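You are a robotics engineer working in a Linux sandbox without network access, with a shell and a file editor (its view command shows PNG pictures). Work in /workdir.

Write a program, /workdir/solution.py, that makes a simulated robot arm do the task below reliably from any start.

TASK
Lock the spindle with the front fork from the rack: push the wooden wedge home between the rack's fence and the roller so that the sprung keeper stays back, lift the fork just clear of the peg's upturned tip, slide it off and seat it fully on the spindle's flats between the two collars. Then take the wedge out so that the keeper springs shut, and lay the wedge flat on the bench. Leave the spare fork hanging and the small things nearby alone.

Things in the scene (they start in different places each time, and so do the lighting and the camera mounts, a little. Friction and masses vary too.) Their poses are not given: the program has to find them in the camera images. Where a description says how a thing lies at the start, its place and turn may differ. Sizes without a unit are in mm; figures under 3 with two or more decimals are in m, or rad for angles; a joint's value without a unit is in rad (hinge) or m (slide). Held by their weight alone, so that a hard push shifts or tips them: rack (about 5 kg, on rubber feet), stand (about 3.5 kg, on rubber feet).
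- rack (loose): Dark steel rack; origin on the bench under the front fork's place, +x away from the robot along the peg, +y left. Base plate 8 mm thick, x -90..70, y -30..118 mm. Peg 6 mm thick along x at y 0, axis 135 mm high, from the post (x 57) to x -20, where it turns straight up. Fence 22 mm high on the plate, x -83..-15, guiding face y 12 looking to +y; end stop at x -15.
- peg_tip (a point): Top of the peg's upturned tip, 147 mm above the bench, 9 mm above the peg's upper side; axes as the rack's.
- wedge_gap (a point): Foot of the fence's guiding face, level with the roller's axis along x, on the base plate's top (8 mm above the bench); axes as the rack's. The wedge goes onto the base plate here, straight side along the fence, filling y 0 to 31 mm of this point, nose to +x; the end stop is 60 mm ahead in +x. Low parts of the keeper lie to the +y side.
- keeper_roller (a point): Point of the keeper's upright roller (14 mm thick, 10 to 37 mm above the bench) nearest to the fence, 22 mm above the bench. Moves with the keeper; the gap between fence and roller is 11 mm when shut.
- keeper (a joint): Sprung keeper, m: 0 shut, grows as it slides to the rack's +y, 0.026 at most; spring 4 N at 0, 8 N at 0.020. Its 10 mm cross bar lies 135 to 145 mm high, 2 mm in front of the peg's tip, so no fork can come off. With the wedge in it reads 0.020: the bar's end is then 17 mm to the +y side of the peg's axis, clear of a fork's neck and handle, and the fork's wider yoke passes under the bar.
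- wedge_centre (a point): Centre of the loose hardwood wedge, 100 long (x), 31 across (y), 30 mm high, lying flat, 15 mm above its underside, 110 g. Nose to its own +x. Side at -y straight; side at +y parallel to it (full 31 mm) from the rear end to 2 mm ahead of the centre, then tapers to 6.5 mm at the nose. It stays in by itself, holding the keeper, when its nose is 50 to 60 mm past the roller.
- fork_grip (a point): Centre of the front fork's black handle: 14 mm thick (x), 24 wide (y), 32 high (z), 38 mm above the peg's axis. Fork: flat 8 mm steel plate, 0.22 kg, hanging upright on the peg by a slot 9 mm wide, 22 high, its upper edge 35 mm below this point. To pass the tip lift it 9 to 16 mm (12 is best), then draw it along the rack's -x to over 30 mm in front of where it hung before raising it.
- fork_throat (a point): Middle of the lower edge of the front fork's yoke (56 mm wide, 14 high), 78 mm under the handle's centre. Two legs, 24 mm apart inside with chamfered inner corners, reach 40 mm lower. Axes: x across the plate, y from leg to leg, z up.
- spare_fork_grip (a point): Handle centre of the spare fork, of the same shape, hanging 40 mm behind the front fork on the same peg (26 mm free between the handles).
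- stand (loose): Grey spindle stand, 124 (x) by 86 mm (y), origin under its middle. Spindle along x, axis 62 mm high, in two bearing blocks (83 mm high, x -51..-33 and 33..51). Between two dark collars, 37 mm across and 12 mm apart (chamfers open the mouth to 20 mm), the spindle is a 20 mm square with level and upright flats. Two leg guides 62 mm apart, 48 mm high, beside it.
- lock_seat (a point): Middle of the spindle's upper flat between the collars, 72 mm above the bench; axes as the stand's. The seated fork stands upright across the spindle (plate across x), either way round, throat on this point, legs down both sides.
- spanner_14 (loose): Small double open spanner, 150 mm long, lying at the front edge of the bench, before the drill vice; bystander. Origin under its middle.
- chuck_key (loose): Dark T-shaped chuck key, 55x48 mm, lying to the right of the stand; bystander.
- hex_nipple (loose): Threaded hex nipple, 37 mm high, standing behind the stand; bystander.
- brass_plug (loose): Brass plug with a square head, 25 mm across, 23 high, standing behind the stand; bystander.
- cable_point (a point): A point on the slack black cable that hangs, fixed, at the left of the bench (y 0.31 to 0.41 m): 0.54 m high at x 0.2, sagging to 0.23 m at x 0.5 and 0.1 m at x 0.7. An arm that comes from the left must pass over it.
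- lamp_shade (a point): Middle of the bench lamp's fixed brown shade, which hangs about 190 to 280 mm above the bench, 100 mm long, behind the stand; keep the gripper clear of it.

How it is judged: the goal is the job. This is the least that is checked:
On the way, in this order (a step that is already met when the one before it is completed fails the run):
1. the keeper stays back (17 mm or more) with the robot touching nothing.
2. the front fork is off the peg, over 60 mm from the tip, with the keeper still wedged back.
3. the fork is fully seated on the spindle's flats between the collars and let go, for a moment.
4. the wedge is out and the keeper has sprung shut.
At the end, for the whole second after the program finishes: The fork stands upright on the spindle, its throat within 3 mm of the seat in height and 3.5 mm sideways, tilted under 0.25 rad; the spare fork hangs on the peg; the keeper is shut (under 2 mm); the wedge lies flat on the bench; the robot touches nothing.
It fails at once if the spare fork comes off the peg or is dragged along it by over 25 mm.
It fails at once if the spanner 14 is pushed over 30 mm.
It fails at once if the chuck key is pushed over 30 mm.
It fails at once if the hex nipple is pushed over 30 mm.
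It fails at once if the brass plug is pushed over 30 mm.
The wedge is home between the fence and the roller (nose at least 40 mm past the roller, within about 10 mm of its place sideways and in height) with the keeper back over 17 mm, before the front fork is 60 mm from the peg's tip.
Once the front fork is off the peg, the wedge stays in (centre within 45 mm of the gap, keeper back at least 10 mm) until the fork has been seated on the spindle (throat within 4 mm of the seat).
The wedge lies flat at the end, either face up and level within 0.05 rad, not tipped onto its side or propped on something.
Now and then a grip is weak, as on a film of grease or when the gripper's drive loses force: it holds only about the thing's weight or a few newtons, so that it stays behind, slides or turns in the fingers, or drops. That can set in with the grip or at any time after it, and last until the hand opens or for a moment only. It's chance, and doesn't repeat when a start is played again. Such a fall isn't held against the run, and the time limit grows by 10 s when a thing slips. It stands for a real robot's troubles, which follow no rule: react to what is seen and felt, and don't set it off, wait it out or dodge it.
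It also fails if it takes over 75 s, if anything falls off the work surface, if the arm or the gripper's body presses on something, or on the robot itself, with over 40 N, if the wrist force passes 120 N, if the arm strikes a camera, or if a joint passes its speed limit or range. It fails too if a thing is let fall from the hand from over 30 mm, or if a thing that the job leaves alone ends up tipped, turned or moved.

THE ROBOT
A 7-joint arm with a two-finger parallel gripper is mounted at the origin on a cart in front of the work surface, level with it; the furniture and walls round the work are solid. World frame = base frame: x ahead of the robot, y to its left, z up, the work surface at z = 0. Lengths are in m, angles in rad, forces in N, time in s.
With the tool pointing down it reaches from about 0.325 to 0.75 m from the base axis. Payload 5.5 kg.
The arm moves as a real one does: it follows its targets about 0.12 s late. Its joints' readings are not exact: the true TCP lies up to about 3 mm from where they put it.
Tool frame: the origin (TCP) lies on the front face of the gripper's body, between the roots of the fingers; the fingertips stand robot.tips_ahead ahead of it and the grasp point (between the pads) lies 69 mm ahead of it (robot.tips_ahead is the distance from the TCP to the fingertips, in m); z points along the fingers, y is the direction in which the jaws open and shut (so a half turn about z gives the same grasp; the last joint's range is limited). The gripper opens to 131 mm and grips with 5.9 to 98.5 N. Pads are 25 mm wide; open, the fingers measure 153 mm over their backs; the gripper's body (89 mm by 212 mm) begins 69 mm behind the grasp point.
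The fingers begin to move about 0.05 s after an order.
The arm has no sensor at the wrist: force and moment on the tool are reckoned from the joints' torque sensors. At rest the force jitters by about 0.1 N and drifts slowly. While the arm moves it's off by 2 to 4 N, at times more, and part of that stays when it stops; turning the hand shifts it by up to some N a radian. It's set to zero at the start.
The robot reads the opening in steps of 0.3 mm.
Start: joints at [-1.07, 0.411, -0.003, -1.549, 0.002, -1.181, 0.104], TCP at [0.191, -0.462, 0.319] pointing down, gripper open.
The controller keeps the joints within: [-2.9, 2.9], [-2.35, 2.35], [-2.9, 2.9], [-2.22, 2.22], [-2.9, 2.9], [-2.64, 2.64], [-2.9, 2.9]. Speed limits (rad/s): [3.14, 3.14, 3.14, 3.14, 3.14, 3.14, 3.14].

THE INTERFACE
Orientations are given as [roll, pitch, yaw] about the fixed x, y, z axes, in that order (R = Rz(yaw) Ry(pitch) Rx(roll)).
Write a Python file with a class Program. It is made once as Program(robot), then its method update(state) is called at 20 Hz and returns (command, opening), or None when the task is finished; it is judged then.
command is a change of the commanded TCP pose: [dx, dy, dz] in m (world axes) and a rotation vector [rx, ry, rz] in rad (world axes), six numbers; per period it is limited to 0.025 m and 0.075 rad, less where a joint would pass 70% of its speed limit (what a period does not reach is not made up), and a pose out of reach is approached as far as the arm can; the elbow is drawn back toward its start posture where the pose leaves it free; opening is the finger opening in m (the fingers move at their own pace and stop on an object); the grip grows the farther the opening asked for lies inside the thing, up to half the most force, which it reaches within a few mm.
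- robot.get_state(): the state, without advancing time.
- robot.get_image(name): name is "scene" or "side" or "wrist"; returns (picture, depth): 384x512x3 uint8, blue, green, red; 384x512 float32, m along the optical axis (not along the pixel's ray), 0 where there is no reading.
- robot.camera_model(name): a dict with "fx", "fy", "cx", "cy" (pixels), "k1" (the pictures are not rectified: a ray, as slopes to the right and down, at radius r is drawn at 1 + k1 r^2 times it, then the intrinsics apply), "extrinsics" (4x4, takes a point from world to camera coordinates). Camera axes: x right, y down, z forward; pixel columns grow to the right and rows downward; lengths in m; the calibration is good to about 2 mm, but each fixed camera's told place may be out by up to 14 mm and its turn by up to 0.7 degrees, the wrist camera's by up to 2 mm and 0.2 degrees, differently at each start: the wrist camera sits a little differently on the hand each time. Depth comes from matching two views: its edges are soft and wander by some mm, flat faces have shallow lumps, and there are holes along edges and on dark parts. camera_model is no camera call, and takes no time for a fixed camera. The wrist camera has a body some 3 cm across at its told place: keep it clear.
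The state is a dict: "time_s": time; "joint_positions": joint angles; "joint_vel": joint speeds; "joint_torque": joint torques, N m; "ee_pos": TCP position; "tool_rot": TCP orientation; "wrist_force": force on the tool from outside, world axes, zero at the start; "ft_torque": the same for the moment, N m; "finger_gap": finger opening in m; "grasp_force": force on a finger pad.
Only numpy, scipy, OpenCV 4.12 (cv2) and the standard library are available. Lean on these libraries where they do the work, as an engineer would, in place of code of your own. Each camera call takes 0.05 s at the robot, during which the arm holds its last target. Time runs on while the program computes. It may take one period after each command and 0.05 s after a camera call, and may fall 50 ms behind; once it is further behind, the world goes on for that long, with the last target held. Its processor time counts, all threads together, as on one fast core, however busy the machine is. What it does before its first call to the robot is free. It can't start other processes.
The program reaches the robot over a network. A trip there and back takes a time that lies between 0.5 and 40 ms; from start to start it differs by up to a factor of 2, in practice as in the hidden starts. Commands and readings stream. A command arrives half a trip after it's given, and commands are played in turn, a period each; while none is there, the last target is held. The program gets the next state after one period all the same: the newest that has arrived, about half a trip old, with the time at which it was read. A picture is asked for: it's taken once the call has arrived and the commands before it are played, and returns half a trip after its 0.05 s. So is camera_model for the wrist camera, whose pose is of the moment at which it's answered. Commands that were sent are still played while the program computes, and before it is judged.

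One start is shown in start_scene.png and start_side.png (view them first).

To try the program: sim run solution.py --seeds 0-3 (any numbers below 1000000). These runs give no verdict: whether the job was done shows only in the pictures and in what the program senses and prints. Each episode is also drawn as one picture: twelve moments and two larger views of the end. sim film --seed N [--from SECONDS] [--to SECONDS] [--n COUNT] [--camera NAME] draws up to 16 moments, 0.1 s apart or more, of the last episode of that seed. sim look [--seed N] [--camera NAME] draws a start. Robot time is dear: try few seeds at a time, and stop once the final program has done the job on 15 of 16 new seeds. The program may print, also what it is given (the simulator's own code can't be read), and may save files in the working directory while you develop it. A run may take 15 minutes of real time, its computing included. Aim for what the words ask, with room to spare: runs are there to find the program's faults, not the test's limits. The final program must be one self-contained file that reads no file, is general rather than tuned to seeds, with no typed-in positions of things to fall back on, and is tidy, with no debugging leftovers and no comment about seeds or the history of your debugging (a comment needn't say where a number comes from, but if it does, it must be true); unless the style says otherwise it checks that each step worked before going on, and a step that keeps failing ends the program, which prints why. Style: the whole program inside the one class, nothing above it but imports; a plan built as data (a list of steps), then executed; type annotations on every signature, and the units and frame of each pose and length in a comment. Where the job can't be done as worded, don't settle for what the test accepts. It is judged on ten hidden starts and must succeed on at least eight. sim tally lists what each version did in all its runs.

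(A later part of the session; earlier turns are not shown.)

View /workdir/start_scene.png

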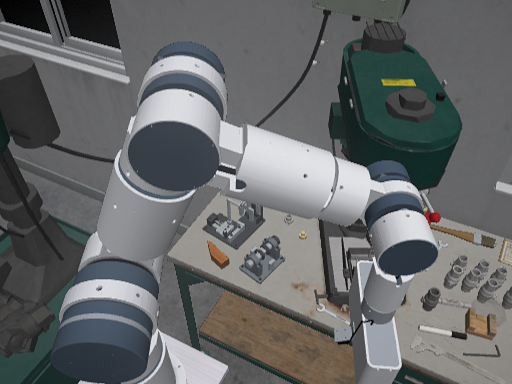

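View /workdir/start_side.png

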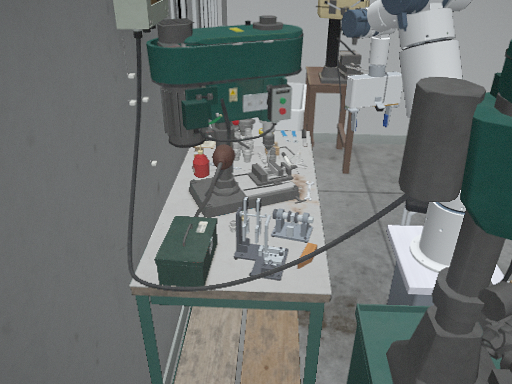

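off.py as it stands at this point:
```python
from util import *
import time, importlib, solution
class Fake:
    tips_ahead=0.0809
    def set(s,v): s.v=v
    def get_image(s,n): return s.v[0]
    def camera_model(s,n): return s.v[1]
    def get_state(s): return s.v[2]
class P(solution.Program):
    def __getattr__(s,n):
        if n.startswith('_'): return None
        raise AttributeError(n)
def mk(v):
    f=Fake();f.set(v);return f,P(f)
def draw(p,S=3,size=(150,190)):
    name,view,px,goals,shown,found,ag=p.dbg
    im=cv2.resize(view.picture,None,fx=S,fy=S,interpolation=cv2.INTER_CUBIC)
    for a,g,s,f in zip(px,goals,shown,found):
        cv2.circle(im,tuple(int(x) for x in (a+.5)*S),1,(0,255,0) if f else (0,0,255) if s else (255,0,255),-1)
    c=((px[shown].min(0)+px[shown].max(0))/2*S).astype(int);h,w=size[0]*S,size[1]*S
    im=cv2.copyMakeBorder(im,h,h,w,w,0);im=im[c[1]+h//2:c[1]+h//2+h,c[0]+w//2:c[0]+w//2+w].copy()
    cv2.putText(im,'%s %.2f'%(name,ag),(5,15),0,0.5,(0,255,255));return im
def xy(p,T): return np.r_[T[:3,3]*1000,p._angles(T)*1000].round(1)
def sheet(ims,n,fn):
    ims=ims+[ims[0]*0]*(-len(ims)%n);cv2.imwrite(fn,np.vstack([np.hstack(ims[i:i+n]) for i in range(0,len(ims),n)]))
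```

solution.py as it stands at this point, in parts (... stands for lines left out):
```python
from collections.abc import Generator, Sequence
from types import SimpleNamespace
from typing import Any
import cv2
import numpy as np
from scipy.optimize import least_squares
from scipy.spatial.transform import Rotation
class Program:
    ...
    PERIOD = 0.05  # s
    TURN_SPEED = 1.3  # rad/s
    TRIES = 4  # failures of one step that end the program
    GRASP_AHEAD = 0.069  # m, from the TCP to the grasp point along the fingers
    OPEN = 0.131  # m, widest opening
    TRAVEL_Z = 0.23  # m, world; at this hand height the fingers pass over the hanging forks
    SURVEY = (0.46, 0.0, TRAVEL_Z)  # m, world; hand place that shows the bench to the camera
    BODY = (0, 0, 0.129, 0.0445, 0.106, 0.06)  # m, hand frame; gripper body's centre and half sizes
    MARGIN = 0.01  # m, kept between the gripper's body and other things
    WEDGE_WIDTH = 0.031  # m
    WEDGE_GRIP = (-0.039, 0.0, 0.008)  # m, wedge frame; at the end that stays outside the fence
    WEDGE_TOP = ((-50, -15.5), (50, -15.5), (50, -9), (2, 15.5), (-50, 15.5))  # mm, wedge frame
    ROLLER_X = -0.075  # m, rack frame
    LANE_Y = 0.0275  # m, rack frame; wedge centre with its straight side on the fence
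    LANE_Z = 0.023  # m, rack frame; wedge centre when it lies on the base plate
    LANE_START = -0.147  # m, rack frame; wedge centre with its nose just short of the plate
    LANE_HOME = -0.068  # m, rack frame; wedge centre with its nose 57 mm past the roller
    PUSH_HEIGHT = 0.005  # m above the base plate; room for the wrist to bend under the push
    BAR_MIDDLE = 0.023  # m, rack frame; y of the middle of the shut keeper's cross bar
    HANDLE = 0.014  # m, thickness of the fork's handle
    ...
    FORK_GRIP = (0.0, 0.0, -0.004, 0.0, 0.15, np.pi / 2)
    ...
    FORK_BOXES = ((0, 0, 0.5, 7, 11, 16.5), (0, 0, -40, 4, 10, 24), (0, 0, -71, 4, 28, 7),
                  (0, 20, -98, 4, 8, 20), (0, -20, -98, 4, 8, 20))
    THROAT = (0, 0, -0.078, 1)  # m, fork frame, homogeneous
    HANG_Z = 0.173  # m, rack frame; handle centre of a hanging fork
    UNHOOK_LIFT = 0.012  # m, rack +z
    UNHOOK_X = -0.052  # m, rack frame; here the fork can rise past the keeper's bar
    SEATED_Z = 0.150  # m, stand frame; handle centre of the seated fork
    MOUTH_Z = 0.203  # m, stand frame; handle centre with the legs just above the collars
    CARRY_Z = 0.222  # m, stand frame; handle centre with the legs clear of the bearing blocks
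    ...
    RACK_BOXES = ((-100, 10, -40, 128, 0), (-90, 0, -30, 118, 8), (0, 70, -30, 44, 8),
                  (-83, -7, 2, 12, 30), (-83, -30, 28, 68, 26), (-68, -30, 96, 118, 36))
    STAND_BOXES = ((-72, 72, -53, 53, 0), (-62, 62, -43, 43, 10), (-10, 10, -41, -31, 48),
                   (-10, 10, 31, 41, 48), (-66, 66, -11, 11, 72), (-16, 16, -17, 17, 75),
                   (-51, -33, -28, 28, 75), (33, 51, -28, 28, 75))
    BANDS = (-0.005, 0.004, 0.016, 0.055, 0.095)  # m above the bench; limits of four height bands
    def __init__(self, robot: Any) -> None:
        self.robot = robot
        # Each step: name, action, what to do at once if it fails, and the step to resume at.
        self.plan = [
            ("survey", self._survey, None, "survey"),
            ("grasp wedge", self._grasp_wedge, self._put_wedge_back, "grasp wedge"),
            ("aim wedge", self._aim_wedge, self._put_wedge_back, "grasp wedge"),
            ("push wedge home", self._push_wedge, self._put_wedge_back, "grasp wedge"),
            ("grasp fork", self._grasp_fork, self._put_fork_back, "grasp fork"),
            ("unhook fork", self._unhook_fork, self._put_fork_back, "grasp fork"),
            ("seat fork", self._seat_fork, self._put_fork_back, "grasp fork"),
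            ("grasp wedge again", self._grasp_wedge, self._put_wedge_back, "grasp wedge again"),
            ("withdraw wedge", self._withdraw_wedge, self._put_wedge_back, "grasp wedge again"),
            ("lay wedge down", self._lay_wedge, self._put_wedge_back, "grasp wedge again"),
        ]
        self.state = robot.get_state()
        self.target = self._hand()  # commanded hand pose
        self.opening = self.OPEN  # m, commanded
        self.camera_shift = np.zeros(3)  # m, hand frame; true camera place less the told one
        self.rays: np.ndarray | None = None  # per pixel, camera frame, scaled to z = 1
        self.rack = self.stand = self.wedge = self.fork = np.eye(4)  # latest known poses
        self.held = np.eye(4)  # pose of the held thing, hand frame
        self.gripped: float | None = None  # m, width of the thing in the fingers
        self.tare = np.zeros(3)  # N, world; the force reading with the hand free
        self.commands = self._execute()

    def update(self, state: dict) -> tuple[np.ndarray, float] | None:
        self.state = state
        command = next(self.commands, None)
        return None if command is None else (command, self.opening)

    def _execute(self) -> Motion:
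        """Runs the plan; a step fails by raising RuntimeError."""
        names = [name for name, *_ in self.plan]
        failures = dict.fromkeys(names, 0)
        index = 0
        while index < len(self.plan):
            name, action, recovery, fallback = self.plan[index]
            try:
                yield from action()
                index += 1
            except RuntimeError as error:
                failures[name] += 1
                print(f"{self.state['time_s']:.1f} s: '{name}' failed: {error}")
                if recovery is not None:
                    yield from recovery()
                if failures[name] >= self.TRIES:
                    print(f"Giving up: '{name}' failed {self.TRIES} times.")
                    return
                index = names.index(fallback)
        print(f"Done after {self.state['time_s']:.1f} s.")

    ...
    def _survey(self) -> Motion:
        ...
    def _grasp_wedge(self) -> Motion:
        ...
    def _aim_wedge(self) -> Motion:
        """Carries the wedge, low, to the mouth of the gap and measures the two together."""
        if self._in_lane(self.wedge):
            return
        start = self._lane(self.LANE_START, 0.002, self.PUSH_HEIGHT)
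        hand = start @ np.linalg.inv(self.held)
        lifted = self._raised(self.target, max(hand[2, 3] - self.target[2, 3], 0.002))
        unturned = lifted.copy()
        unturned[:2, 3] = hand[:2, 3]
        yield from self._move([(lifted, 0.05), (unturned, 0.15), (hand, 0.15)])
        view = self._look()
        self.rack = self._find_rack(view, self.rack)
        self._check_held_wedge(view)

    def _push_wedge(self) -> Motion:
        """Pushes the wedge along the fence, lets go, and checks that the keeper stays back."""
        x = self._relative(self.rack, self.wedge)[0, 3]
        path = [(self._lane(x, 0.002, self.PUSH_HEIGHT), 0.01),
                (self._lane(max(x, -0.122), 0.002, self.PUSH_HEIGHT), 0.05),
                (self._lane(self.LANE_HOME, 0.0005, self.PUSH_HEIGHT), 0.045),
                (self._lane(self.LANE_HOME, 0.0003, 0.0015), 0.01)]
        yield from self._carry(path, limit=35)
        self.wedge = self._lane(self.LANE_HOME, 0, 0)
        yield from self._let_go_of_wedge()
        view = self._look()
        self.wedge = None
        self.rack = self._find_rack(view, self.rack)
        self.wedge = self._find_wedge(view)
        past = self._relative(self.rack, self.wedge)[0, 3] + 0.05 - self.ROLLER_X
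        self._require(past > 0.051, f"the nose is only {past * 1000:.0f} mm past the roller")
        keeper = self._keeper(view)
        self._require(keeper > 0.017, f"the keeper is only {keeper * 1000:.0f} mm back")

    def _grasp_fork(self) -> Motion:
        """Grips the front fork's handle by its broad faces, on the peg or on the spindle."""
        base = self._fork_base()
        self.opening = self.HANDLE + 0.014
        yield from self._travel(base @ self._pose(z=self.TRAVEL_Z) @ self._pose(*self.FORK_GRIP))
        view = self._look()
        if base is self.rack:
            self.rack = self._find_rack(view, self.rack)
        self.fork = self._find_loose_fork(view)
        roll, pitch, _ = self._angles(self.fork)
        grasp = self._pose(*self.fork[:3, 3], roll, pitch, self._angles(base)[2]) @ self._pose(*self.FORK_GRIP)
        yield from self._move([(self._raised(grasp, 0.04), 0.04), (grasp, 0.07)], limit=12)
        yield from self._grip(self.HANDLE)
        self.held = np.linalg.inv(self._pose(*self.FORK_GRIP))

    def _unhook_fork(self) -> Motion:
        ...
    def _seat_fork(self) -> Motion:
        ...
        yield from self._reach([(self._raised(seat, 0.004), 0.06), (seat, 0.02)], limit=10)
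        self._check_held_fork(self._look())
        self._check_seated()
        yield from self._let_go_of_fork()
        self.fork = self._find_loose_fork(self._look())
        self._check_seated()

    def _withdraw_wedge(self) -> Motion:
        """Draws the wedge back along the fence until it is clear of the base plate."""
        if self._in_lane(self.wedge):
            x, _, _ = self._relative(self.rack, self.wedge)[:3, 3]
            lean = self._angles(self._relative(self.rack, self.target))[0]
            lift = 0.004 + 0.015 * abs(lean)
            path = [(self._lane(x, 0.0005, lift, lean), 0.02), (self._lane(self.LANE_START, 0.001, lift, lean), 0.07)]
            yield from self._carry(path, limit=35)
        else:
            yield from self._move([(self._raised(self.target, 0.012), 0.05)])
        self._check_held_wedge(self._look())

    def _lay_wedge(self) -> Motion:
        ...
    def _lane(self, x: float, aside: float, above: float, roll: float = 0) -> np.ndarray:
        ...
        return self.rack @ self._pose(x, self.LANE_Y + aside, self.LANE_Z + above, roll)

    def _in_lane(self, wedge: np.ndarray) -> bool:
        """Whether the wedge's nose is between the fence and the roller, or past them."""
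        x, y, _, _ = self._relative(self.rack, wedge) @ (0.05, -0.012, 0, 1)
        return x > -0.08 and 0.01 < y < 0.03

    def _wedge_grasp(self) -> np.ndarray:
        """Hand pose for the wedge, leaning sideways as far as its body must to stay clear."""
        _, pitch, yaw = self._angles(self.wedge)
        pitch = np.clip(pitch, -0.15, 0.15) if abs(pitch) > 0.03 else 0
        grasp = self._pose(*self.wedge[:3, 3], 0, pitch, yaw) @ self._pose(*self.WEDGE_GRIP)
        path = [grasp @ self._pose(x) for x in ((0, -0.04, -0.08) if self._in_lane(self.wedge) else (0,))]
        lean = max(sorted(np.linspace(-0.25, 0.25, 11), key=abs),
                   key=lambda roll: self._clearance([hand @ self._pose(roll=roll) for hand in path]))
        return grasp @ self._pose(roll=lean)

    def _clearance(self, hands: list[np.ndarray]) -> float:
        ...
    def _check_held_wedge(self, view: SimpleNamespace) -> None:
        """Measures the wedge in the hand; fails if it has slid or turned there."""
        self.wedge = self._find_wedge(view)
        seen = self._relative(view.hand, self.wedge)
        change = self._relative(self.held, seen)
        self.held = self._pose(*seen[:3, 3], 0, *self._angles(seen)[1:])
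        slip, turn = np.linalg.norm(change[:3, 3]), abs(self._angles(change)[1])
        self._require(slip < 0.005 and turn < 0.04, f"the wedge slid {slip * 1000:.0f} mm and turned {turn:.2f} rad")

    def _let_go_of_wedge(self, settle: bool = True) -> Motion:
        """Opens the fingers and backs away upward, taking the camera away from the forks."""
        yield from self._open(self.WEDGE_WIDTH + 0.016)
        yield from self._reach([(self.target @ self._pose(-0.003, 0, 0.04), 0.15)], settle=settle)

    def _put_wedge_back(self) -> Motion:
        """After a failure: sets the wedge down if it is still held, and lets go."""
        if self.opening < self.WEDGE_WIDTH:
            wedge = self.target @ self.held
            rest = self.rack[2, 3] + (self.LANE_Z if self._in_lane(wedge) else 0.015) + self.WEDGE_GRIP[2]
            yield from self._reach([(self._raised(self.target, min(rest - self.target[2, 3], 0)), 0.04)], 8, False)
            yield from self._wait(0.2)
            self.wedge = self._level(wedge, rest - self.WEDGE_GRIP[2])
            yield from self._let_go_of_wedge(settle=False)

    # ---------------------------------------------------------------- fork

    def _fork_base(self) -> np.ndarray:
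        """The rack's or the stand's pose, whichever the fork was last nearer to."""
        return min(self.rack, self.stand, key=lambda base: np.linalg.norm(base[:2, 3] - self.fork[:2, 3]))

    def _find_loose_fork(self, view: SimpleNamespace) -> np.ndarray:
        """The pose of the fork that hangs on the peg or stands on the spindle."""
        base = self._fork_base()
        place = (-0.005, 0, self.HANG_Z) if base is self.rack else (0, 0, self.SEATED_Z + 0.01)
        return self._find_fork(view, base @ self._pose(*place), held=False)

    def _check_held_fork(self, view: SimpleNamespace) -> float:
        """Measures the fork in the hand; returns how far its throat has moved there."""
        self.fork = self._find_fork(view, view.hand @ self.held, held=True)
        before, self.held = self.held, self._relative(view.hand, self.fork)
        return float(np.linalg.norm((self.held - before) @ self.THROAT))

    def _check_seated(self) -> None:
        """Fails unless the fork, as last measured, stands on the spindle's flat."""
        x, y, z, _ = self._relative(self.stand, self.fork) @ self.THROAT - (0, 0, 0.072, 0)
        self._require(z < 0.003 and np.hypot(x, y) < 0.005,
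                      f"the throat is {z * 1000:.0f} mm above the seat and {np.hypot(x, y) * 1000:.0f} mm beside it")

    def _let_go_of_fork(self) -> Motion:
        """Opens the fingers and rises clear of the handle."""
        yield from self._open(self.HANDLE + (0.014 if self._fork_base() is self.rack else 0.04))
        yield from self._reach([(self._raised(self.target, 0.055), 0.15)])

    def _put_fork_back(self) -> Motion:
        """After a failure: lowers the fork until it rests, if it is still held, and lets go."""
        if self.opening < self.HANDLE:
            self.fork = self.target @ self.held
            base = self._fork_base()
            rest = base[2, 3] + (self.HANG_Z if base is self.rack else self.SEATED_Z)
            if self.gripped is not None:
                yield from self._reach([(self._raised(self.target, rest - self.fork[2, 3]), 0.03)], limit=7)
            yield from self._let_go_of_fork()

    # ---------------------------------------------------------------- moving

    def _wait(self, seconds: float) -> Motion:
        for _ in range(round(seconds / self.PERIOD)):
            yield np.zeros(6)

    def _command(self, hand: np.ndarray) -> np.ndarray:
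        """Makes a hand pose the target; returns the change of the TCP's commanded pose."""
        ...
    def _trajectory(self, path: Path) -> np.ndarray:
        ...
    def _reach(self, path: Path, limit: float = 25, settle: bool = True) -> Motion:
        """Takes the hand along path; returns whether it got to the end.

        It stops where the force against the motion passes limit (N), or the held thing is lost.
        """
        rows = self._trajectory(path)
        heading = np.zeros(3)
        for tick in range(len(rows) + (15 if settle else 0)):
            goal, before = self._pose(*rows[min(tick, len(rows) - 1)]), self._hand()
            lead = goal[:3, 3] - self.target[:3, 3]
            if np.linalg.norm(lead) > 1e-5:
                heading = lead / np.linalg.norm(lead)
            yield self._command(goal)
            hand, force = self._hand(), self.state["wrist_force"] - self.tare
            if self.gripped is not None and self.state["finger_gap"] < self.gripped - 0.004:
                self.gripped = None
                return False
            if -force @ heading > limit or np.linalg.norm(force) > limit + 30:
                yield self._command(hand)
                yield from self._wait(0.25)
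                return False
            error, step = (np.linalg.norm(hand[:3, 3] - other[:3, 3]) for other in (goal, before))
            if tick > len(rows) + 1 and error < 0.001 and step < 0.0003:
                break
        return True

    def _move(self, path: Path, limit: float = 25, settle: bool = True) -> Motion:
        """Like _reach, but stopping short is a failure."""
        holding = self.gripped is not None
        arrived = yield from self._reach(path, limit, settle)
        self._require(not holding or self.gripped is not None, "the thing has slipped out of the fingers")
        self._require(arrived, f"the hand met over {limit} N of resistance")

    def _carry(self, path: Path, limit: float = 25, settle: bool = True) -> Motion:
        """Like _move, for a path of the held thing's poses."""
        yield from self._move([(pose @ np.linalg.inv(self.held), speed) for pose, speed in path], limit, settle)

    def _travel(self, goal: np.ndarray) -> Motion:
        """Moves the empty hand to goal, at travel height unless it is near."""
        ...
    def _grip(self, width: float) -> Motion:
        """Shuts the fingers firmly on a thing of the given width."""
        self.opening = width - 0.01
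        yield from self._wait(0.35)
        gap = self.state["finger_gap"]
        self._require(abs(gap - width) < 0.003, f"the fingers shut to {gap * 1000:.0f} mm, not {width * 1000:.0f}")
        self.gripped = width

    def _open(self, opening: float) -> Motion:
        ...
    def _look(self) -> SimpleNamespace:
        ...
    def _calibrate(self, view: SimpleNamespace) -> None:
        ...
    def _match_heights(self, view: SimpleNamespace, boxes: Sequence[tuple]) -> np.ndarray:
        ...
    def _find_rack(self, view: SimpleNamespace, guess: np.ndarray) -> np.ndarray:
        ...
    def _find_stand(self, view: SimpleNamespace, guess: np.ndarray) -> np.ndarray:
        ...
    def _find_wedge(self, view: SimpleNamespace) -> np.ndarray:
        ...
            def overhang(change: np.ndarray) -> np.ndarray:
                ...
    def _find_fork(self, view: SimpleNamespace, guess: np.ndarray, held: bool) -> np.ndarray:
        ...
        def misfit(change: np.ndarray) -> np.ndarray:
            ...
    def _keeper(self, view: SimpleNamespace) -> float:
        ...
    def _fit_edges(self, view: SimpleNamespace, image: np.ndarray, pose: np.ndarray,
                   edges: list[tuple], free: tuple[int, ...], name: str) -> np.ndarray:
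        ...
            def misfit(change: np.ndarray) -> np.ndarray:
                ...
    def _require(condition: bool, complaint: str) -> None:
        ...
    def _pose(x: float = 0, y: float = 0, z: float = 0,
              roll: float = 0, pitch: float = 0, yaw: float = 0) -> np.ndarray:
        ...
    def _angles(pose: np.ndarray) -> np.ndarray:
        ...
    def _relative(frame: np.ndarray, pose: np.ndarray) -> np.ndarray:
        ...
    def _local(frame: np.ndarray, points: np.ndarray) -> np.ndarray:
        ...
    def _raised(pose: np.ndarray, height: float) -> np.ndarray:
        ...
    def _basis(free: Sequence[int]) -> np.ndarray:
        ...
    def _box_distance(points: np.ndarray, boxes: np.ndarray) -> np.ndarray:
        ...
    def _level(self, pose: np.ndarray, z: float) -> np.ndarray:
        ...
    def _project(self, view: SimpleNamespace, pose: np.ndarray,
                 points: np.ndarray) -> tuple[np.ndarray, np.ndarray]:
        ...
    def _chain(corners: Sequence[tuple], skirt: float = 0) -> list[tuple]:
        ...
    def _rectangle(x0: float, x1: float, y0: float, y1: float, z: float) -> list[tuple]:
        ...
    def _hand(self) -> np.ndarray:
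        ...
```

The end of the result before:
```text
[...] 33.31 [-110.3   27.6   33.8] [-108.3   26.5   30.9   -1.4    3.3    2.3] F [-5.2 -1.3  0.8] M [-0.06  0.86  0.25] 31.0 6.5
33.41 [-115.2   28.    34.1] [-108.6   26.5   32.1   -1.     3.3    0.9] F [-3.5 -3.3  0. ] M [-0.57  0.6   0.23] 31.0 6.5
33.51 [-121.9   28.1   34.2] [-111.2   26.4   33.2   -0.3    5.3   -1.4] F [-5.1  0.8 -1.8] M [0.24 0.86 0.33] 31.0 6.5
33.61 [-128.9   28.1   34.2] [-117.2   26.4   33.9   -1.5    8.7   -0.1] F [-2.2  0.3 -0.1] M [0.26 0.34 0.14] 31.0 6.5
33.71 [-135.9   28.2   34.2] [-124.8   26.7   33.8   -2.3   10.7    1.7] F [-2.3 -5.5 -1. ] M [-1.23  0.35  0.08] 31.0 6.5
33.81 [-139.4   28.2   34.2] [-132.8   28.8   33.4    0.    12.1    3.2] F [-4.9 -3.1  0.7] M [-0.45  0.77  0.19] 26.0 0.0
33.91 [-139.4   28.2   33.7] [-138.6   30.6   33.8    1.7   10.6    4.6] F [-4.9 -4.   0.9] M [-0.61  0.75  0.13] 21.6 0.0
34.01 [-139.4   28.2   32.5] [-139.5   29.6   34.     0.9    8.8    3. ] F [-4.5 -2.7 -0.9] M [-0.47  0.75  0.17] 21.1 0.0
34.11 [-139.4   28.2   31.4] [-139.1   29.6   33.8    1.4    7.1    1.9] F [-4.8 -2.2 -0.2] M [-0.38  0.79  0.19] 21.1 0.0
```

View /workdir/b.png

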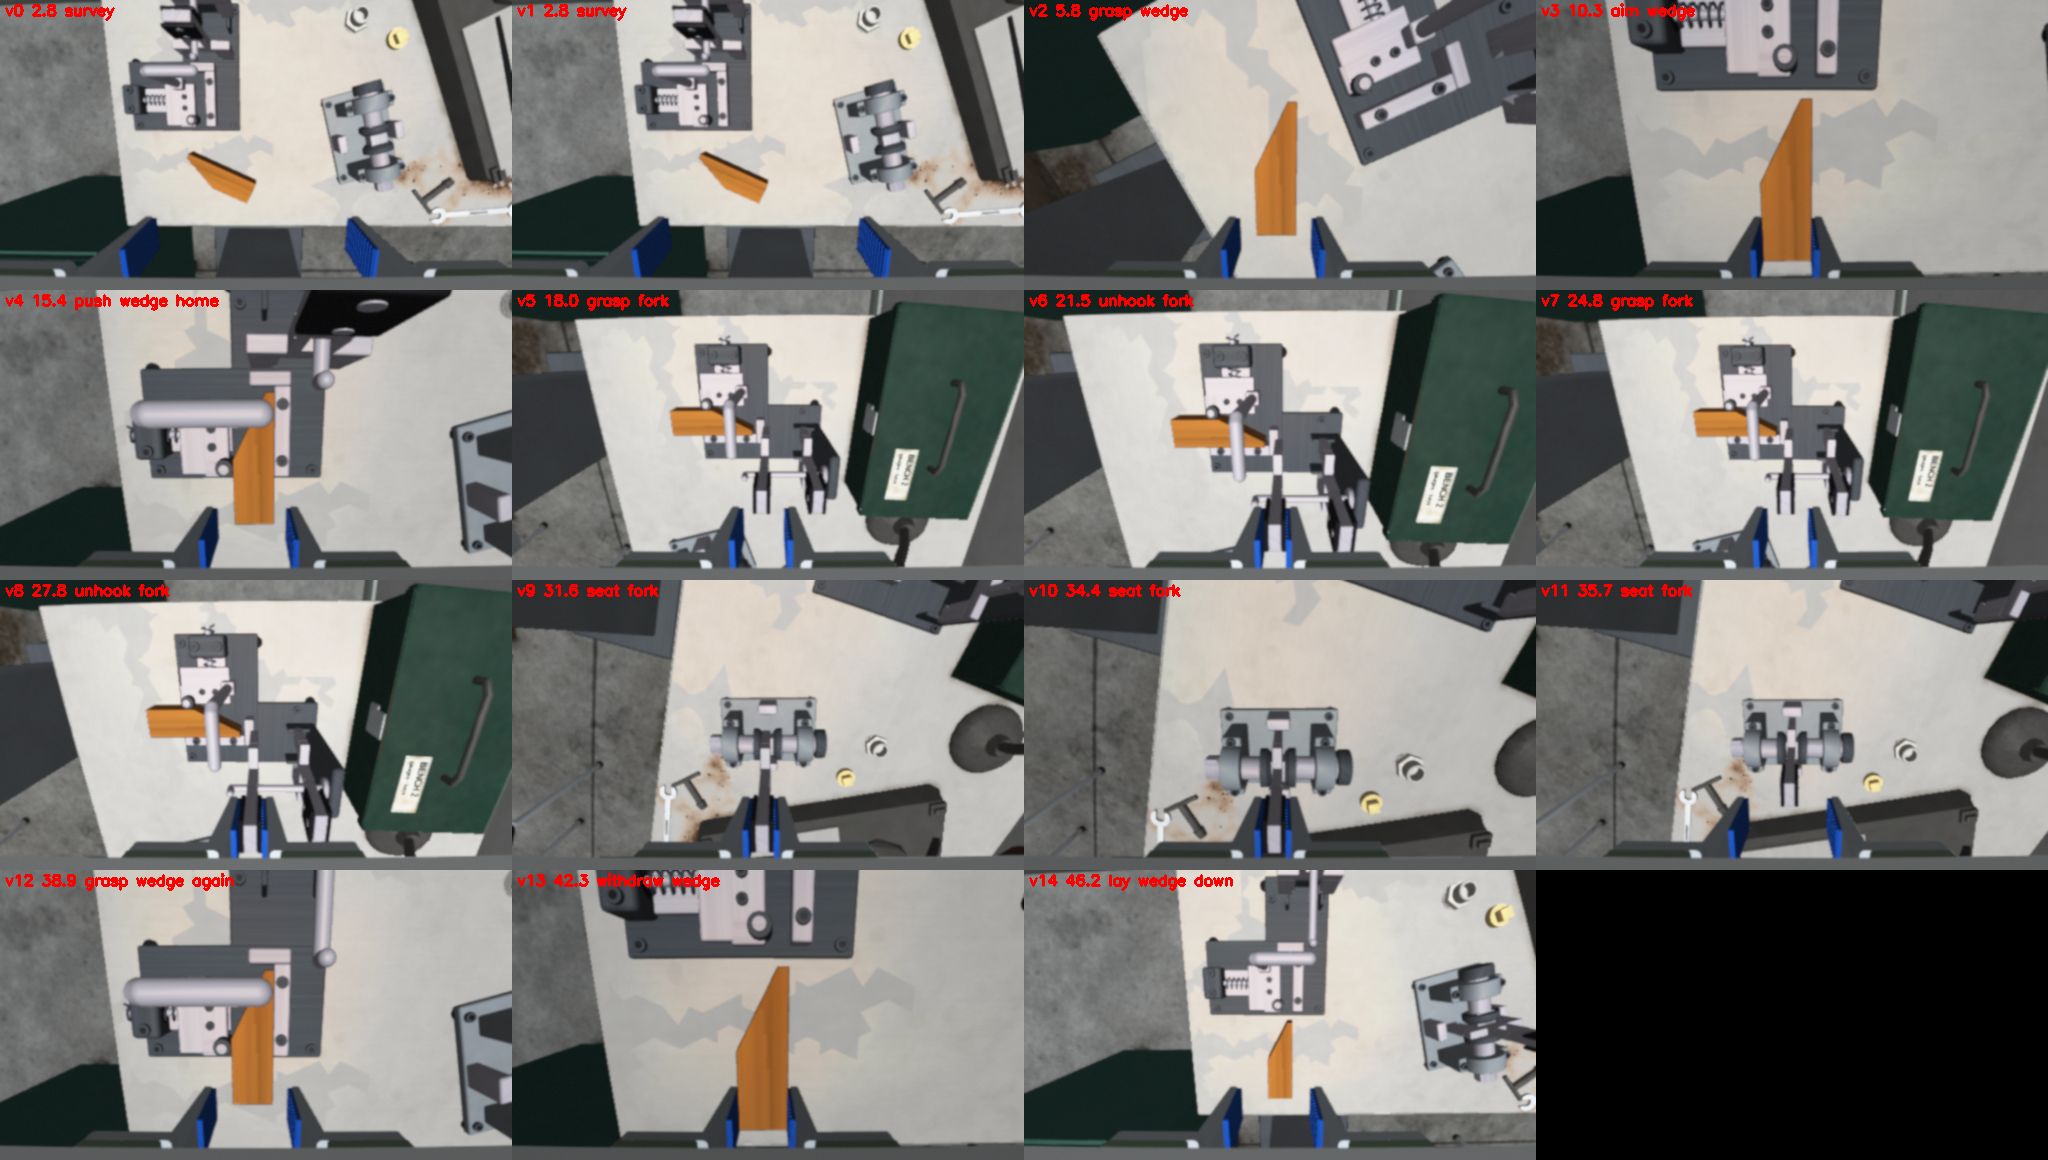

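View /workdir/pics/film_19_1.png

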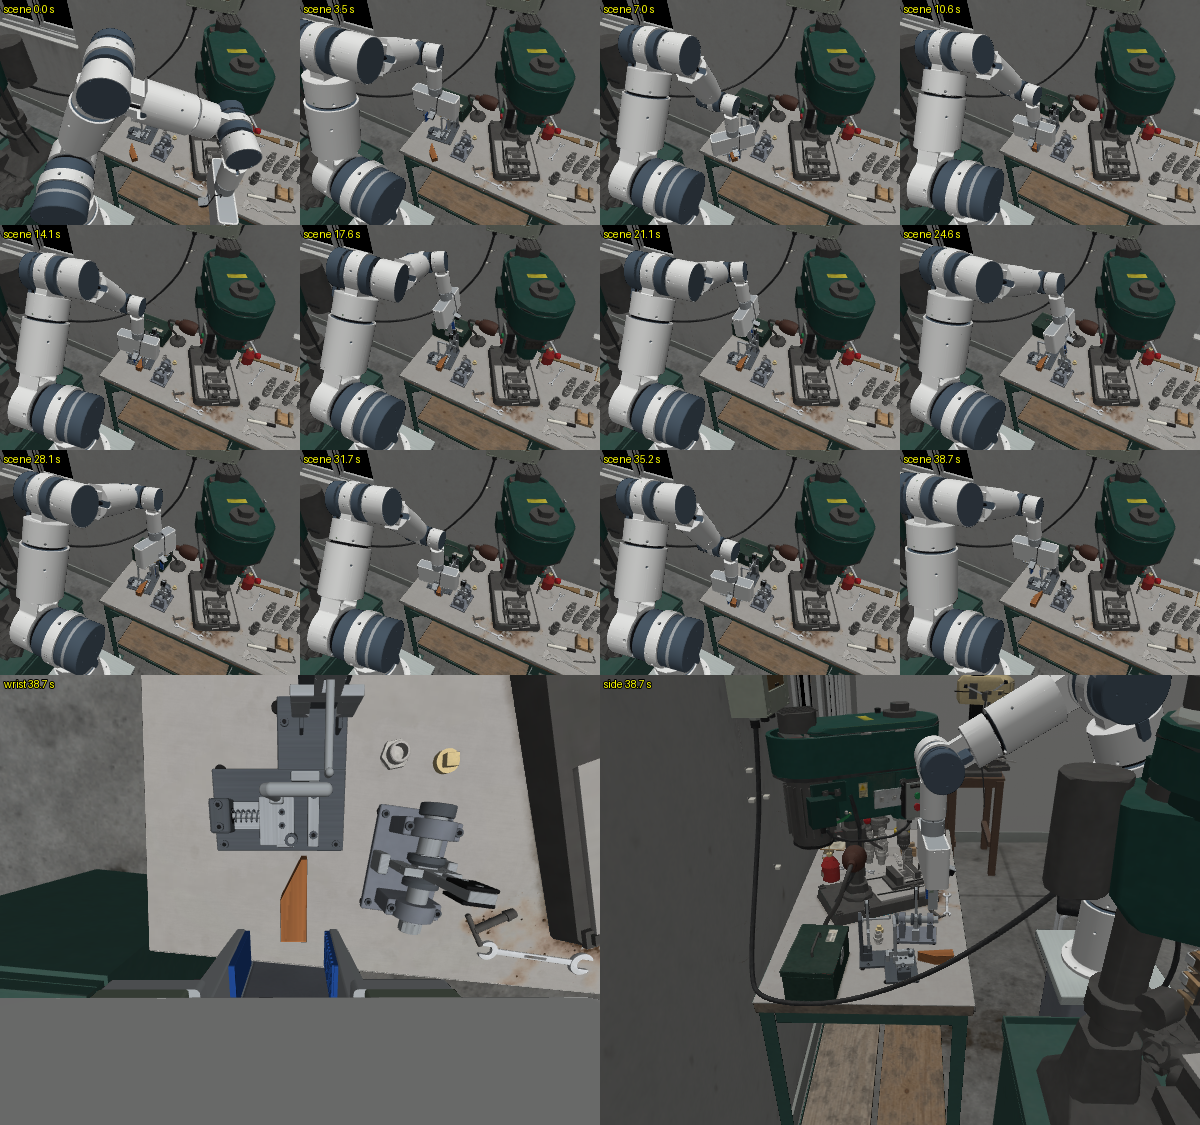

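```bash
cd /workdir; python3 - <<'E'
s=open('solution.py').read()
def rep(a,b):
    global s
    assert s.count(a)==1,a
    s=s.replace(a,b)
def between(a,b,new):
    global s
    i=s.index(a);j=s.index(b,i);s=s[:i]+new+s[j:]
between("        # Each step:","        self.state = robot",'''        # Each step: name, action, when it is needed (None: always), what to do at once if it
        # fails, and the step at which to resume then.
        self.plan = [
            ("survey", self._survey, None, None, "survey"),
            ("grasp wedge", self._grasp_wedge, None, self._put_wedge_back, "grasp wedge"),
            ("aim wedge", self._aim_wedge, self._wedge_outside, self._put_wedge_back, "grasp wedge"),
            ("push wedge home", self._push_wedge, None, self._put_wedge_back, "grasp wedge"),
            ("find fork", self._locate_fork, None, None, "find fork"),
            ("grasp fork", self._grasp_fork, self._fork_unseated, self._let_go_of_fork, "find fork"),
            ("unhook fork", self._unhook_fork, self._fork_at_rack, self._hang_fork_back, "find fork"),
            ("seat fork", self._seat_fork, self._holding, None, "seat fork"),
            ("release fork", self._release_fork, None, None, "find fork"),
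            ("grasp wedge again", self._grasp_wedge, None, self._put_wedge_back, "grasp wedge again"),
            ("withdraw wedge", self._withdraw_wedge, None, self._put_wedge_back, "grasp wedge again"),
            ("lay wedge down", self._lay_wedge, None, self._put_wedge_back, "grasp wedge again"),
        ]
''')
rep("name, action, recovery, fallback = ","name, action, needed, recovery, fallback = ")
rep("                yield from action()\n","                if needed is None or needed():\n                    yield from action()\n")
rep('''        if self._in_lane(self.wedge):
            return
        start =''','''        start =''')
rep("yield from self._carry(path, limit=35)\n        self.wedge = self._lane","yield from self._carry(path, limit=40)\n        self.wedge = self._lane")
between("    def _grasp_fork","    def _withdraw_wedge",'''    def _locate_fork(self) -> Motion:
        """Finds the front fork on the peg or, if it has been taken there, on the spindle."""
        self.opening = self.HANDLE + 0.014
        yield from self._travel(self._fork_base() @ self._pose(z=self.TRAVEL_Z) @ self._pose(*self.FORK_GRIP))
        view = self._look()
        if self._fork_at_rack():
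            self.rack = self._find_rack(view, self.rack)
        self.fork = self._find_loose_fork(view)

    def _grasp_fork(self) -> Motion:
        """Grips the fork's handle by its broad faces."""
        grasp = self.fork @ self._pose(*self.FORK_GRIP)
        yield from self._move([(self._raised(grasp, 0.04), 0.04), (grasp, 0.07)], limit=12)
        yield from self._grip(self.HANDLE)
        self.held = np.linalg.inv(self._pose(*self.FORK_GRIP))

    def _unhook_fork(self) -> Motion:
        """Lifts the fork just clear of the peg's tip and draws it off toward the robot."""
        x, y, z = self._relative(self.rack, self.fork)[:3, 3]
        z += self.UNHOOK_LIFT
        yield from self._carry([(self.rack @ self._pose(x, y, z), 0.03)], limit=14)
        slip = self._check_held_fork(self._look())
        self._require(slip < 0.002, f"the fork slid {slip * 1000:.0f} mm in the fingers")
        off = self.rack @ self._pose(self.UNHOOK_X, y, z)
        yield from self._carry([(off, 0.06)], limit=12, settle=False)

    def _seat_fork(self) -> Motion:
        """Carries the fork to the stand and lowers it between the collars."""
        above = self.stand @ self._pose(z=self.CARRY_Z)
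        fork = self.target @ self.held
        yield from self._carry([(self._raised(fork, above[2, 3] - fork[2, 3]), 0.12), (above, 0.25)])
        view = self._look()
        self._check_held_fork(view)
        self.stand = self._find_stand(view, self.stand)
        yield from self._carry([(self.stand @ self._pose(z=self.MOUTH_Z), 0.05)], limit=12)
        seat = self.stand @ self._pose(z=self.SEATED_Z) @ np.linalg.inv(self.held)
        yield from self._reach([(self._raised(seat, 0.004), 0.06), (seat, 0.02)], limit=10)
        self._check_held_fork(self._look())
        self._require(not self._fork_unseated(), "the fork has stopped short of the spindle's flat")

    def _release_fork(self) -> Motion:
        """Lets go, and checks that the fork stands seated by itself."""
        yield from self._let_go_of_fork()
        self.fork = self._find_loose_fork(self._look())
        self._require(not self._fork_unseated(), "the fork does not stand on the spindle's flat")

''')
rep("    def _wedge_grasp",'''    def _wedge_outside(self) -> bool:
        return not self._in_lane(self.wedge)

    def _wedge_grasp''')
rep("        pitch = np.clip(pitch, -0.15, 0.15) if abs(pitch) > 0.03 else 0\n","""        room = np.linalg.norm(self.wedge[:2, 3]) - 0.405  # m that the wrist can come nearer the base
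        pitch = np.clip(pitch, -np.clip(room / 0.37, 0, 0.15), 0.15) if abs(pitch) > 0.03 else 0
""")
between("    def _put_wedge_back","    # ---------------------------------------------------------------- fork",'''    def _put_wedge_back(self) -> Motion:
        """After a failure: sets the wedge down if it is still held, and lets go."""
        if self._holding():
            wedge = self.target @ self.held
            rest = self.rack[2, 3] + (self.LANE_Z if self._in_lane(wedge) else 0.015)
            self.wedge = self._level(wedge, rest)
            drop = max(self.target[2, 3] - rest - self.WEDGE_GRIP[2], 0)
            self.gripped = None
            yield from self._reach([(self._raised(self.target, -drop), 0.04)], limit=8, settle=False)
        if self.opening < self.WEDGE_WIDTH:
            yield from self._let_go_of_wedge(settle=False)

''')
between("    def _find_loose_fork","    def _check_held_fork",'''    def _fork_at_rack(self) -> bool:
        return self._fork_base() is self.rack

    def _fork_unseated(self) -> bool:
        """Whether the fork's throat, as last measured, is away from the spindle's flat."""
        x, y, z, _ = self._relative(self.stand, self.fork) @ self.THROAT
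        return z > self.SEATED_Z + self.THROAT[2] + 0.0025 or np.hypot(x, y) > 0.005

    def _find_loose_fork(self, view: SimpleNamespace) -> np.ndarray:
        """The pose of the fork that hangs on the peg or stands on the spindle."""
        place = (-0.005, 0, self.HANG_Z) if self._fork_at_rack() else (0, 0, self.SEATED_Z + 0.01)
        return self._find_fork(view, self._fork_base() @ self._pose(*place), held=False)

''')
between("    def _check_seated","    # ---------------------------------------------------------------- moving",'''    def _let_go_of_fork(self) -> Motion:
        """Opens the fingers and rises clear of the handle."""
        yield from self._open(self.HANDLE + (0.014 if self._fork_at_rack() else 0.04))
        yield from self._reach([(self._raised(self.target, max(self.TRAVEL_Z - 0.025 - self.target[2, 3], 0)), 0.15)])

    def _hang_fork_back(self) -> Motion:
        """After a failure on the peg: takes the fork back to where it hung, and lets go."""
        if self._holding():
            self.gripped = None
            y, z = self._relative(self.rack, self.target @ self.held)[1:3, 3]
            for height in (z, self.HANG_Z):
                hand = self.rack @ self._pose(-0.003, y, height) @ np.linalg.inv(self.held)
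                yield from self._reach([(hand, 0.04)], limit=8, settle=False)
        yield from self._let_go_of_fork()

''')
rep("    def _wait(",'''    def _holding(self) -> bool:
        return self.gripped is not None

    def _must_regrip(self) -> bool:
        """Whether the grip has gone weak at a point where the thing can be safely let go."""
        if not self._holding() or self.state["grasp_force"] > self.FIRM:
            return False
        return self.gripped == self.WEDGE_WIDTH or self._local(self.rack, self._hand()[:3, 3])[0] > -0.012

    def _wait(''')
rep("    OPEN =","    FIRM = 35  # N, least pad force of a sound grip\n    OPEN =")
between("            if self.gripped is not None and self.state","            error, step",'''            if self._holding() and self.state["finger_gap"] < self.gripped - 0.004:
                self.gripped = None
                return "the thing has slipped out of the fingers"
            blocked = -force @ heading > limit or np.linalg.norm(force) > limit + 30
            if blocked or self._must_regrip():
                yield self._command(hand)
                yield from self._wait(0.25)
                return f"the hand met over {limit} N of resistance" if blocked else "the grip has gone weak"
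''')
rep("                break\n        return True","                break\n        return None")
rep('''returns whether it got to the end.

        It stops where the force against the motion passes limit (N), or the held thing is lost.''','''returns why it stopped short, or None.

        It stops where the force against the motion passes limit (N), or the grip fails.''')
between("        holding = self.gripped is not None","    def _carry",'''        trouble = yield from self._reach(path, limit, settle)
        self._require(trouble is None, trouble)

''')
between("        yield from self._wait(0.35)\n        gap","        self.gripped = width",'''        for _ in range(14):
            yield np.zeros(6)
            if self.state["grasp_force"] > self.FIRM:
                break
        yield from self._wait(0.1)
        gap = self.state["finger_gap"]
        self._require(abs(gap - width) < 0.003, f"the fingers shut to {gap * 1000:.0f} mm, not {width * 1000:.0f}")
        self._require(self.state["grasp_force"] > self.FIRM, "the grip is weak")
''')
rep('''self._local(self.rack, self._hand()[:3, 3])[0] > -0.012''','''np.linalg.norm(
            self._local(self.rack, self._hand()[:3, 3])[:2] - (0.01, 0)) < 0.022''')
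open('solution.py','w').write(s)
E
cat > summ.py <<'E'
from off import *
import sys
for fn in sorted(glob.glob('d/r_*'))[-int(sys.argv[1]):]:
    d=pickle.load(open(fn,'rb'));L=d['log'];f,p=mk(d['views'][0]);last=d['views'][-1][3]
    print(fn,'end %.1f'%L[-1][0]['time_s'],'rack',xy(p,last['rack'])[[0,1,5]],'stand',xy(p,last['stand'])[[0,1,5]])
    pk={};t0=None;ev=[];tare=0
    for s,T,op,st in L:
        F=s['wrist_force'];pk[st]=max(pk.get(st,0),np.linalg.norm(F))
        if op in(0.004,0.021) or abs(op-0.021)<1e-6 or abs(op-0.004)<1e-6:
            if t0 is None and s['grasp_force']>30: t0=s['time_s'];low=False
            if t0 is not None and s['grasp_force']<30 and not low: low=True;ev.append('%s +%.2f s (t %.1f) F %.1f'%(st,s['time_s']-t0,s['time_s'],s['grasp_force']))
        else: t0=None
    print('   peaks',{k:int(v) for k,v in pk.items()});print('   weak',ev)
    ag={}
    for n in d['notes']:
        w=n.split()
        if 'ag' in w: k=w[2];ag[k]=min(ag.get(k,1),float(w[w.index('ag')+1]))
    print('   min agree',ag,[n.split()[-1] for n in d['notes'] if 'keeper' in n])
    fk=[n for n in d['notes'] if ' fork ' in n and '|' in n];print('   fork end',fk[-1].split('|')[2] if fk else None, '| hang',fk[0].split('|')[1] if fk else None)
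    print('   wedge',[n.split('|')[1].split()[1:4] for n in d['notes'] if ' wedge ' in n and '|' in n])
E
python3 mkdbg.py; sim run dbg.py --seeds 5-12 | grep -v -e drawn -e printed; python3 summ.py 8
```

```text
seed 5: ran (45.48 s, 0.7 s of it while the program computed)
  peaks (forces smoothed over 0.04 s; joint_speed as a share of its limit): {'wrist_N': 35.4, 'joint_speed': 0.43}
    15.1 s: 'push wedge home' failed: the nose is only 50 mm past the roller
    Done after 44.1 s.
    log 1799222572595
seed 6: ran (45.29 s, 0.7 s of it while the program computed)
  peaks (forces smoothed over 0.04 s; joint_speed as a share of its limit): {'wrist_N': 20.8, 'joint_speed': 0.44}
    20.3 s: 'unhook fork' failed: the grip has gone weak
    Done after 43.9 s.
    log 1799222572630
seed 7: ran (40.78 s, 0.7 s of it while the program computed)
  peaks (forces smoothed over 0.04 s; joint_speed as a share of its limit): {'wrist_N': 22.5, 'joint_speed': 0.48}
    Done after 39.4 s.
    log 1799222572693
seed 8: ran (39.56 s, 0.62 s of it while the program computed)
  peaks (forces smoothed over 0.04 s; joint_speed as a share of its limit): {'wrist_N': 23.78, 'joint_speed': 0.47}
    Done after 38.2 s.
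    log 1799222572589
seed 9: ran (56.28 s, 0.65 s of it while the program computed)
  peaks (forces smoothed over 0.04 s; joint_speed as a share of its limit): {'wrist_N': 38.8, 'joint_speed': 0.44}
    14.8 s: 'push wedge home' failed: the nose is only 47 mm past the roller
    20.4 s: 'push wedge home' failed: the nose is only 51 mm past the roller
    25.7 s: 'push wedge home' failed: the nose is only 51 mm past the roller
    Done after 54.9 s.
    log 1799222607292
seed 10: ran (42.06 s, 0.56 s of it while the program computed)
  peaks (forces smoothed over 0.04 s; joint_speed as a share of its limit): {'wrist_N': 15.84, 'joint_speed': 0.45}
    Done after 40.7 s.
    log 1799222608627
seed 11: ran (40.09 s, 0.61 s of it while the program computed)
  peaks (forces smoothed over 0.04 s; joint_speed as a share of its limit): {'wrist_N': 18.98, 'joint_speed': 0.45}
    Done after 38.7 s.
    log 1799222612055
seed 12: ran (40.24 s, 0.69 s of it while the program computed)
  peaks (forces smoothed over 0.04 s; joint_speed as a share of its limit): {'wrist_N': 30.91, 'joint_speed': 0.47}
    Done after 38.9 s.
    log 1799222613291
8 run
d/r_1799222572589.pkl end 38.1 rack [609.1  45.3  53.3] stand [ 461.4 -161.3  -53.1]
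   peaks {'survey': 5, 'grasp wedge': 10, 'aim wedge': 9, 'push wedge home': 23, 'find fork': 9, 'grasp fork': 10, 'unhook fork': 11, 'seat fork': 13, 'release fork': 10, 'grasp wedge again': 9, 'withdraw wedge': 23, 'lay wedge down': 7}
   weak []
   min agree {'finger': 0.8, 'rack': 0.74, 'stand': 0.98, 'wedge': 1, 'fork': 0.88} ['19.9', '-0.6']
   fork end  stand 0.1 -1.1 150.4 3.9 -10.7 -0.0  | hang  rack 0.9 0.1 173.5 2.8 -10.9 -0.0 
   wedge [['-169.6', '45.6', '13.9'], ['-170.1', '46.3', '14.1'], ['-146.4', '29.9', '27.5'], ['-70.9', '27.9', '22.8'], ['-71.9', '26.3', '24.3'], ['-147.6', '28.8', '26.1'], ['-145.3', '26.9', '15.5']]
d/r_1799222572595.pkl end 44.0 rack [625.8  12.9 -96.9] stand [ 527.3 -134.8  200.5]
   peaks {'survey': 5, 'grasp wedge': 7, 'aim wedge': 6, 'push wedge home': 38, 'find fork': 5, 'grasp fork': 6, 'unhook fork': 6, 'seat fork': 6, 'release fork': 6, 'grasp wedge again': 7, 'withdraw wedge': 12, 'lay wedge down': 4}
   weak []
   min agree {'finger': 0.78, 'rack': 0.71, 'stand': 0.98, 'wedge': 0.99, 'fork': 0.88} ['19.6', '-1.8']
   fork end  stand -0.7 -0.1 149.9 0.2 -0.4 -0.0  | hang  rack -3.7 -0.1 172.7 1.6 -10.5 0.0 
   wedge [['-159.3', '24.8', '14.4'], ['-160.6', '25.0', '13.5'], ['-146.6', '29.6', '28.1'], ['-74.7', '27.8', '22.8'], ['-74.8', '27.6', '22.7'], ['-73.7', '27.9', '24.7'], ['-74.2', '26.0', '25.3'], ['-147.5', '28.7', '26.2'], ['-145.2', '27.8', '15.2']]
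d/r_1799222572630.pkl end 43.9 rack [619.   32.5 -68.3] stand [ 514.6 -129.9  169.9]
   peaks {'survey': 6, 'grasp wedge': 9, 'aim wedge': 10, 'push wedge home': 23, 'find fork': 8, 'grasp fork': 8, 'unhook fork': 10, 'seat fork': 12, 'release fork': 9, 'grasp wedge again': 9, 'withdraw wedge': 8, 'lay wedge down': 11}
   weak []
   min agree {'finger': 0.93, 'rack': 0.74, 'stand': 0.94, 'wedge': 0.99, 'fork': 0.85} ['19.1', '0.4']
   fork end  stand -0.6 -0.8 150.6 -0.4 0.4 0.7  | hang  rack 2.4 0.1 173.7 3.9 -6.8 0.1 
   wedge [['-192.5', '30.1', '14.6'], ['-192.9', '29.7', '14.8'], ['-147.2', '30.6', '27.3'], ['-69.3', '27.7', '23.1'], ['-69.5', '27.3', '24.0'], ['-147.5', '28.7', '26.6'], ['-145.9', '27.5', '15.0']]
d/r_1799222572693.pkl end 39.3 rack [ 630.3   52.2 -113.1] stand [ 520.3 -184.8   31.1]
   peaks {'survey': 4, 'grasp wedge': 8, 'aim wedge': 11, 'push wedge home': 26, 'find fork': 6, 'grasp fork': 6, 'unhook fork': 5, 'seat fork': 14, 'release fork': 10, 'grasp wedge again': 9, 'withdraw wedge': 11, 'lay wedge down': 12}
   weak []
   min agree {'finger': 0.82, 'rack': 0.78, 'stand': 0.95, 'wedge': 1, 'fork': 0.85} ['19.3', '0.1']
   fork end  stand 0.0 -0.1 151.2 4.3 -0.4 0.3  | hang  rack -2.2 -0.2 173.6 6.5 -0.3 0.0 
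   wedge [['-165.2', '47.0', '14.2'], ['-165.8', '47.4', '14.6'], ['-148.1', '29.1', '27.1'], ['-69.8', '27.6', '23.1'], ['-70.1', '27.3', '24.6'], ['-147.7', '28.7', '26.3'], ['-146.0', '27.4', '15.4']]
d/r_1799222607292.pkl end 54.9 rack [585.4   4.8  51.2] stand [ 493.4 -171.7  164.5]
   peaks {'survey': 4, 'grasp wedge': 7, 'aim wedge': 7, 'push wedge home': 39, 'find fork': 6, 'grasp fork': 6, 'unhook fork': 8, 'seat fork': 7, 'release fork': 7, 'grasp wedge again': 6, 'withdraw wedge': 14, 'lay wedge down': 4}
   weak []
   min agree {'finger': 0.88, 'rack': 0.76, 'stand': 0.97, 'wedge': 0.99, 'fork': 0.88} ['19.6', '-1.8']
   fork end  stand 0.2 -0.6 150.2 5.5 -1.0 0.1  | hang  rack 0.3 -1.0 172.7 2.8 -0.0 0.1 
   wedge [['-158.1', '110.4', '13.9'], ['-159.1', '111.6', '13.8'], ['-146.1', '30.5', '27.9'], ['-77.7', '27.8', '22.9'], ['-77.9', '28.1', '22.7'], ['-74.3', '28.0', '24.2'], ['-74.4', '28.1', '24.0'], ['-74.5', '27.9', '23.7'], ['-74.5', '28.0', '23.6'], ['-73.8', '27.8', '23.7'], ['-74.2', '25.6', '24.6'], ['-147.9', '28.8', '26.1'], ['-145.0', '27.2', '15.0']]
d/r_1799222608627.pkl end 40.6 rack [ 610.2   27.9 -137.2] stand [ 519.6 -167.6  257.8]
   peaks {'survey': 4, 'grasp wedge': 6, 'aim wedge': 8, 'push wedge home': 17, 'find fork': 3, 'grasp fork': 4, 'unhook fork': 5, 'seat fork': 12, 'release fork': 6, 'grasp wedge again': 5, 'withdraw wedge': 10, 'lay wedge down': 10}
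   weak []
   min agree {'finger': 0.91, 'rack': 0.76, 'stand': 0.99, 'wedge': 1, 'fork': 0.9} ['19.2', '-0.5']
   fork end  stand -0.1 -0.8 151.3 1.8 4.9 0.1  | hang  rack -0.5 -0.6 173.6 5.0 2.7 -0.0 
   wedge [['-192.8', '47.0', '14.7'], ['-193.5', '47.1', '14.7'], ['-146.7', '31.0', '27.4'], ['-68.8', '27.6', '23.2'], ['-68.4', '26.8', '24.4'], ['-147.4', '28.7', '26.5'], ['-145.4', '27.0', '15.4']]
d/r_1799222612055.pkl end 38.7 rack [ 572.3   26.8 -173.6] stand [ 461.5 -130.8  170.4]
   peaks {'survey': 5, 'grasp wedge': 7, 'aim wedge': 7, 'push wedge home': 18, 'find fork': 4, 'grasp fork': 5, 'unhook fork': 5, 'seat fork': 7, 'release fork': 7, 'grasp wedge again': 11, 'withdraw wedge': 12, 'lay wedge down': 3}
   weak []
   min agree {'finger': 1, 'rack': 0.79, 'stand': 0.94, 'wedge': 1, 'fork': 0.81} ['19.9', '-0.3']
   fork end  stand 0.3 -0.4 149.9 3.9 -13.2 0.7  | hang  rack -3.3 0.1 173.1 2.5 -13.9 -0.1 
   wedge [['-156.4', '33.8', '13.9'], ['-156.6', '34.9', '14.1'], ['-146.4', '30.1', '27.2'], ['-70.5', '28.0', '23.0'], ['-71.9', '26.8', '23.7'], ['-147.8', '28.9', '26.4'], ['-145.2', '27.1', '15.1']]
d/r_1799222613291.pkl end 38.8 rack [ 597.9   16.1 -128. ] stand [ 465.  -178.1  -32.1]
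   peaks {'survey': 5, 'grasp wedge': 6, 'aim wedge': 5, 'push wedge home': 32, 'find fork': 4, 'grasp fork': 3, 'unhook fork': 5, 'seat fork': 12, 'release fork': 7, 'grasp wedge again': 8, 'withdraw wedge': 14, 'lay wedge down': 7}
   weak []
   min agree {'finger': 0.82, 'rack': 0.78, 'stand': 0.92, 'wedge': 0.99, 'fork': 0.86} ['19.0', '-0.1']
   fork end  stand -0.7 -0.6 151.0 -0.8 -0.8 0.2  | hang  rack -1.5 0.0 173.5 2.3 -9.5 -0.0 
   wedge [['-171.8', '86.3', '14.6'], ['-172.4', '86.5', '14.7'], ['-147.2', '30.4', '27.1'], ['-72.4', '27.7', '23.1'], ['-72.3', '26.7', '24.2'], ['-147.6', '28.7', '26.3'], ['-145.6', '27.5', '15.3']]
```

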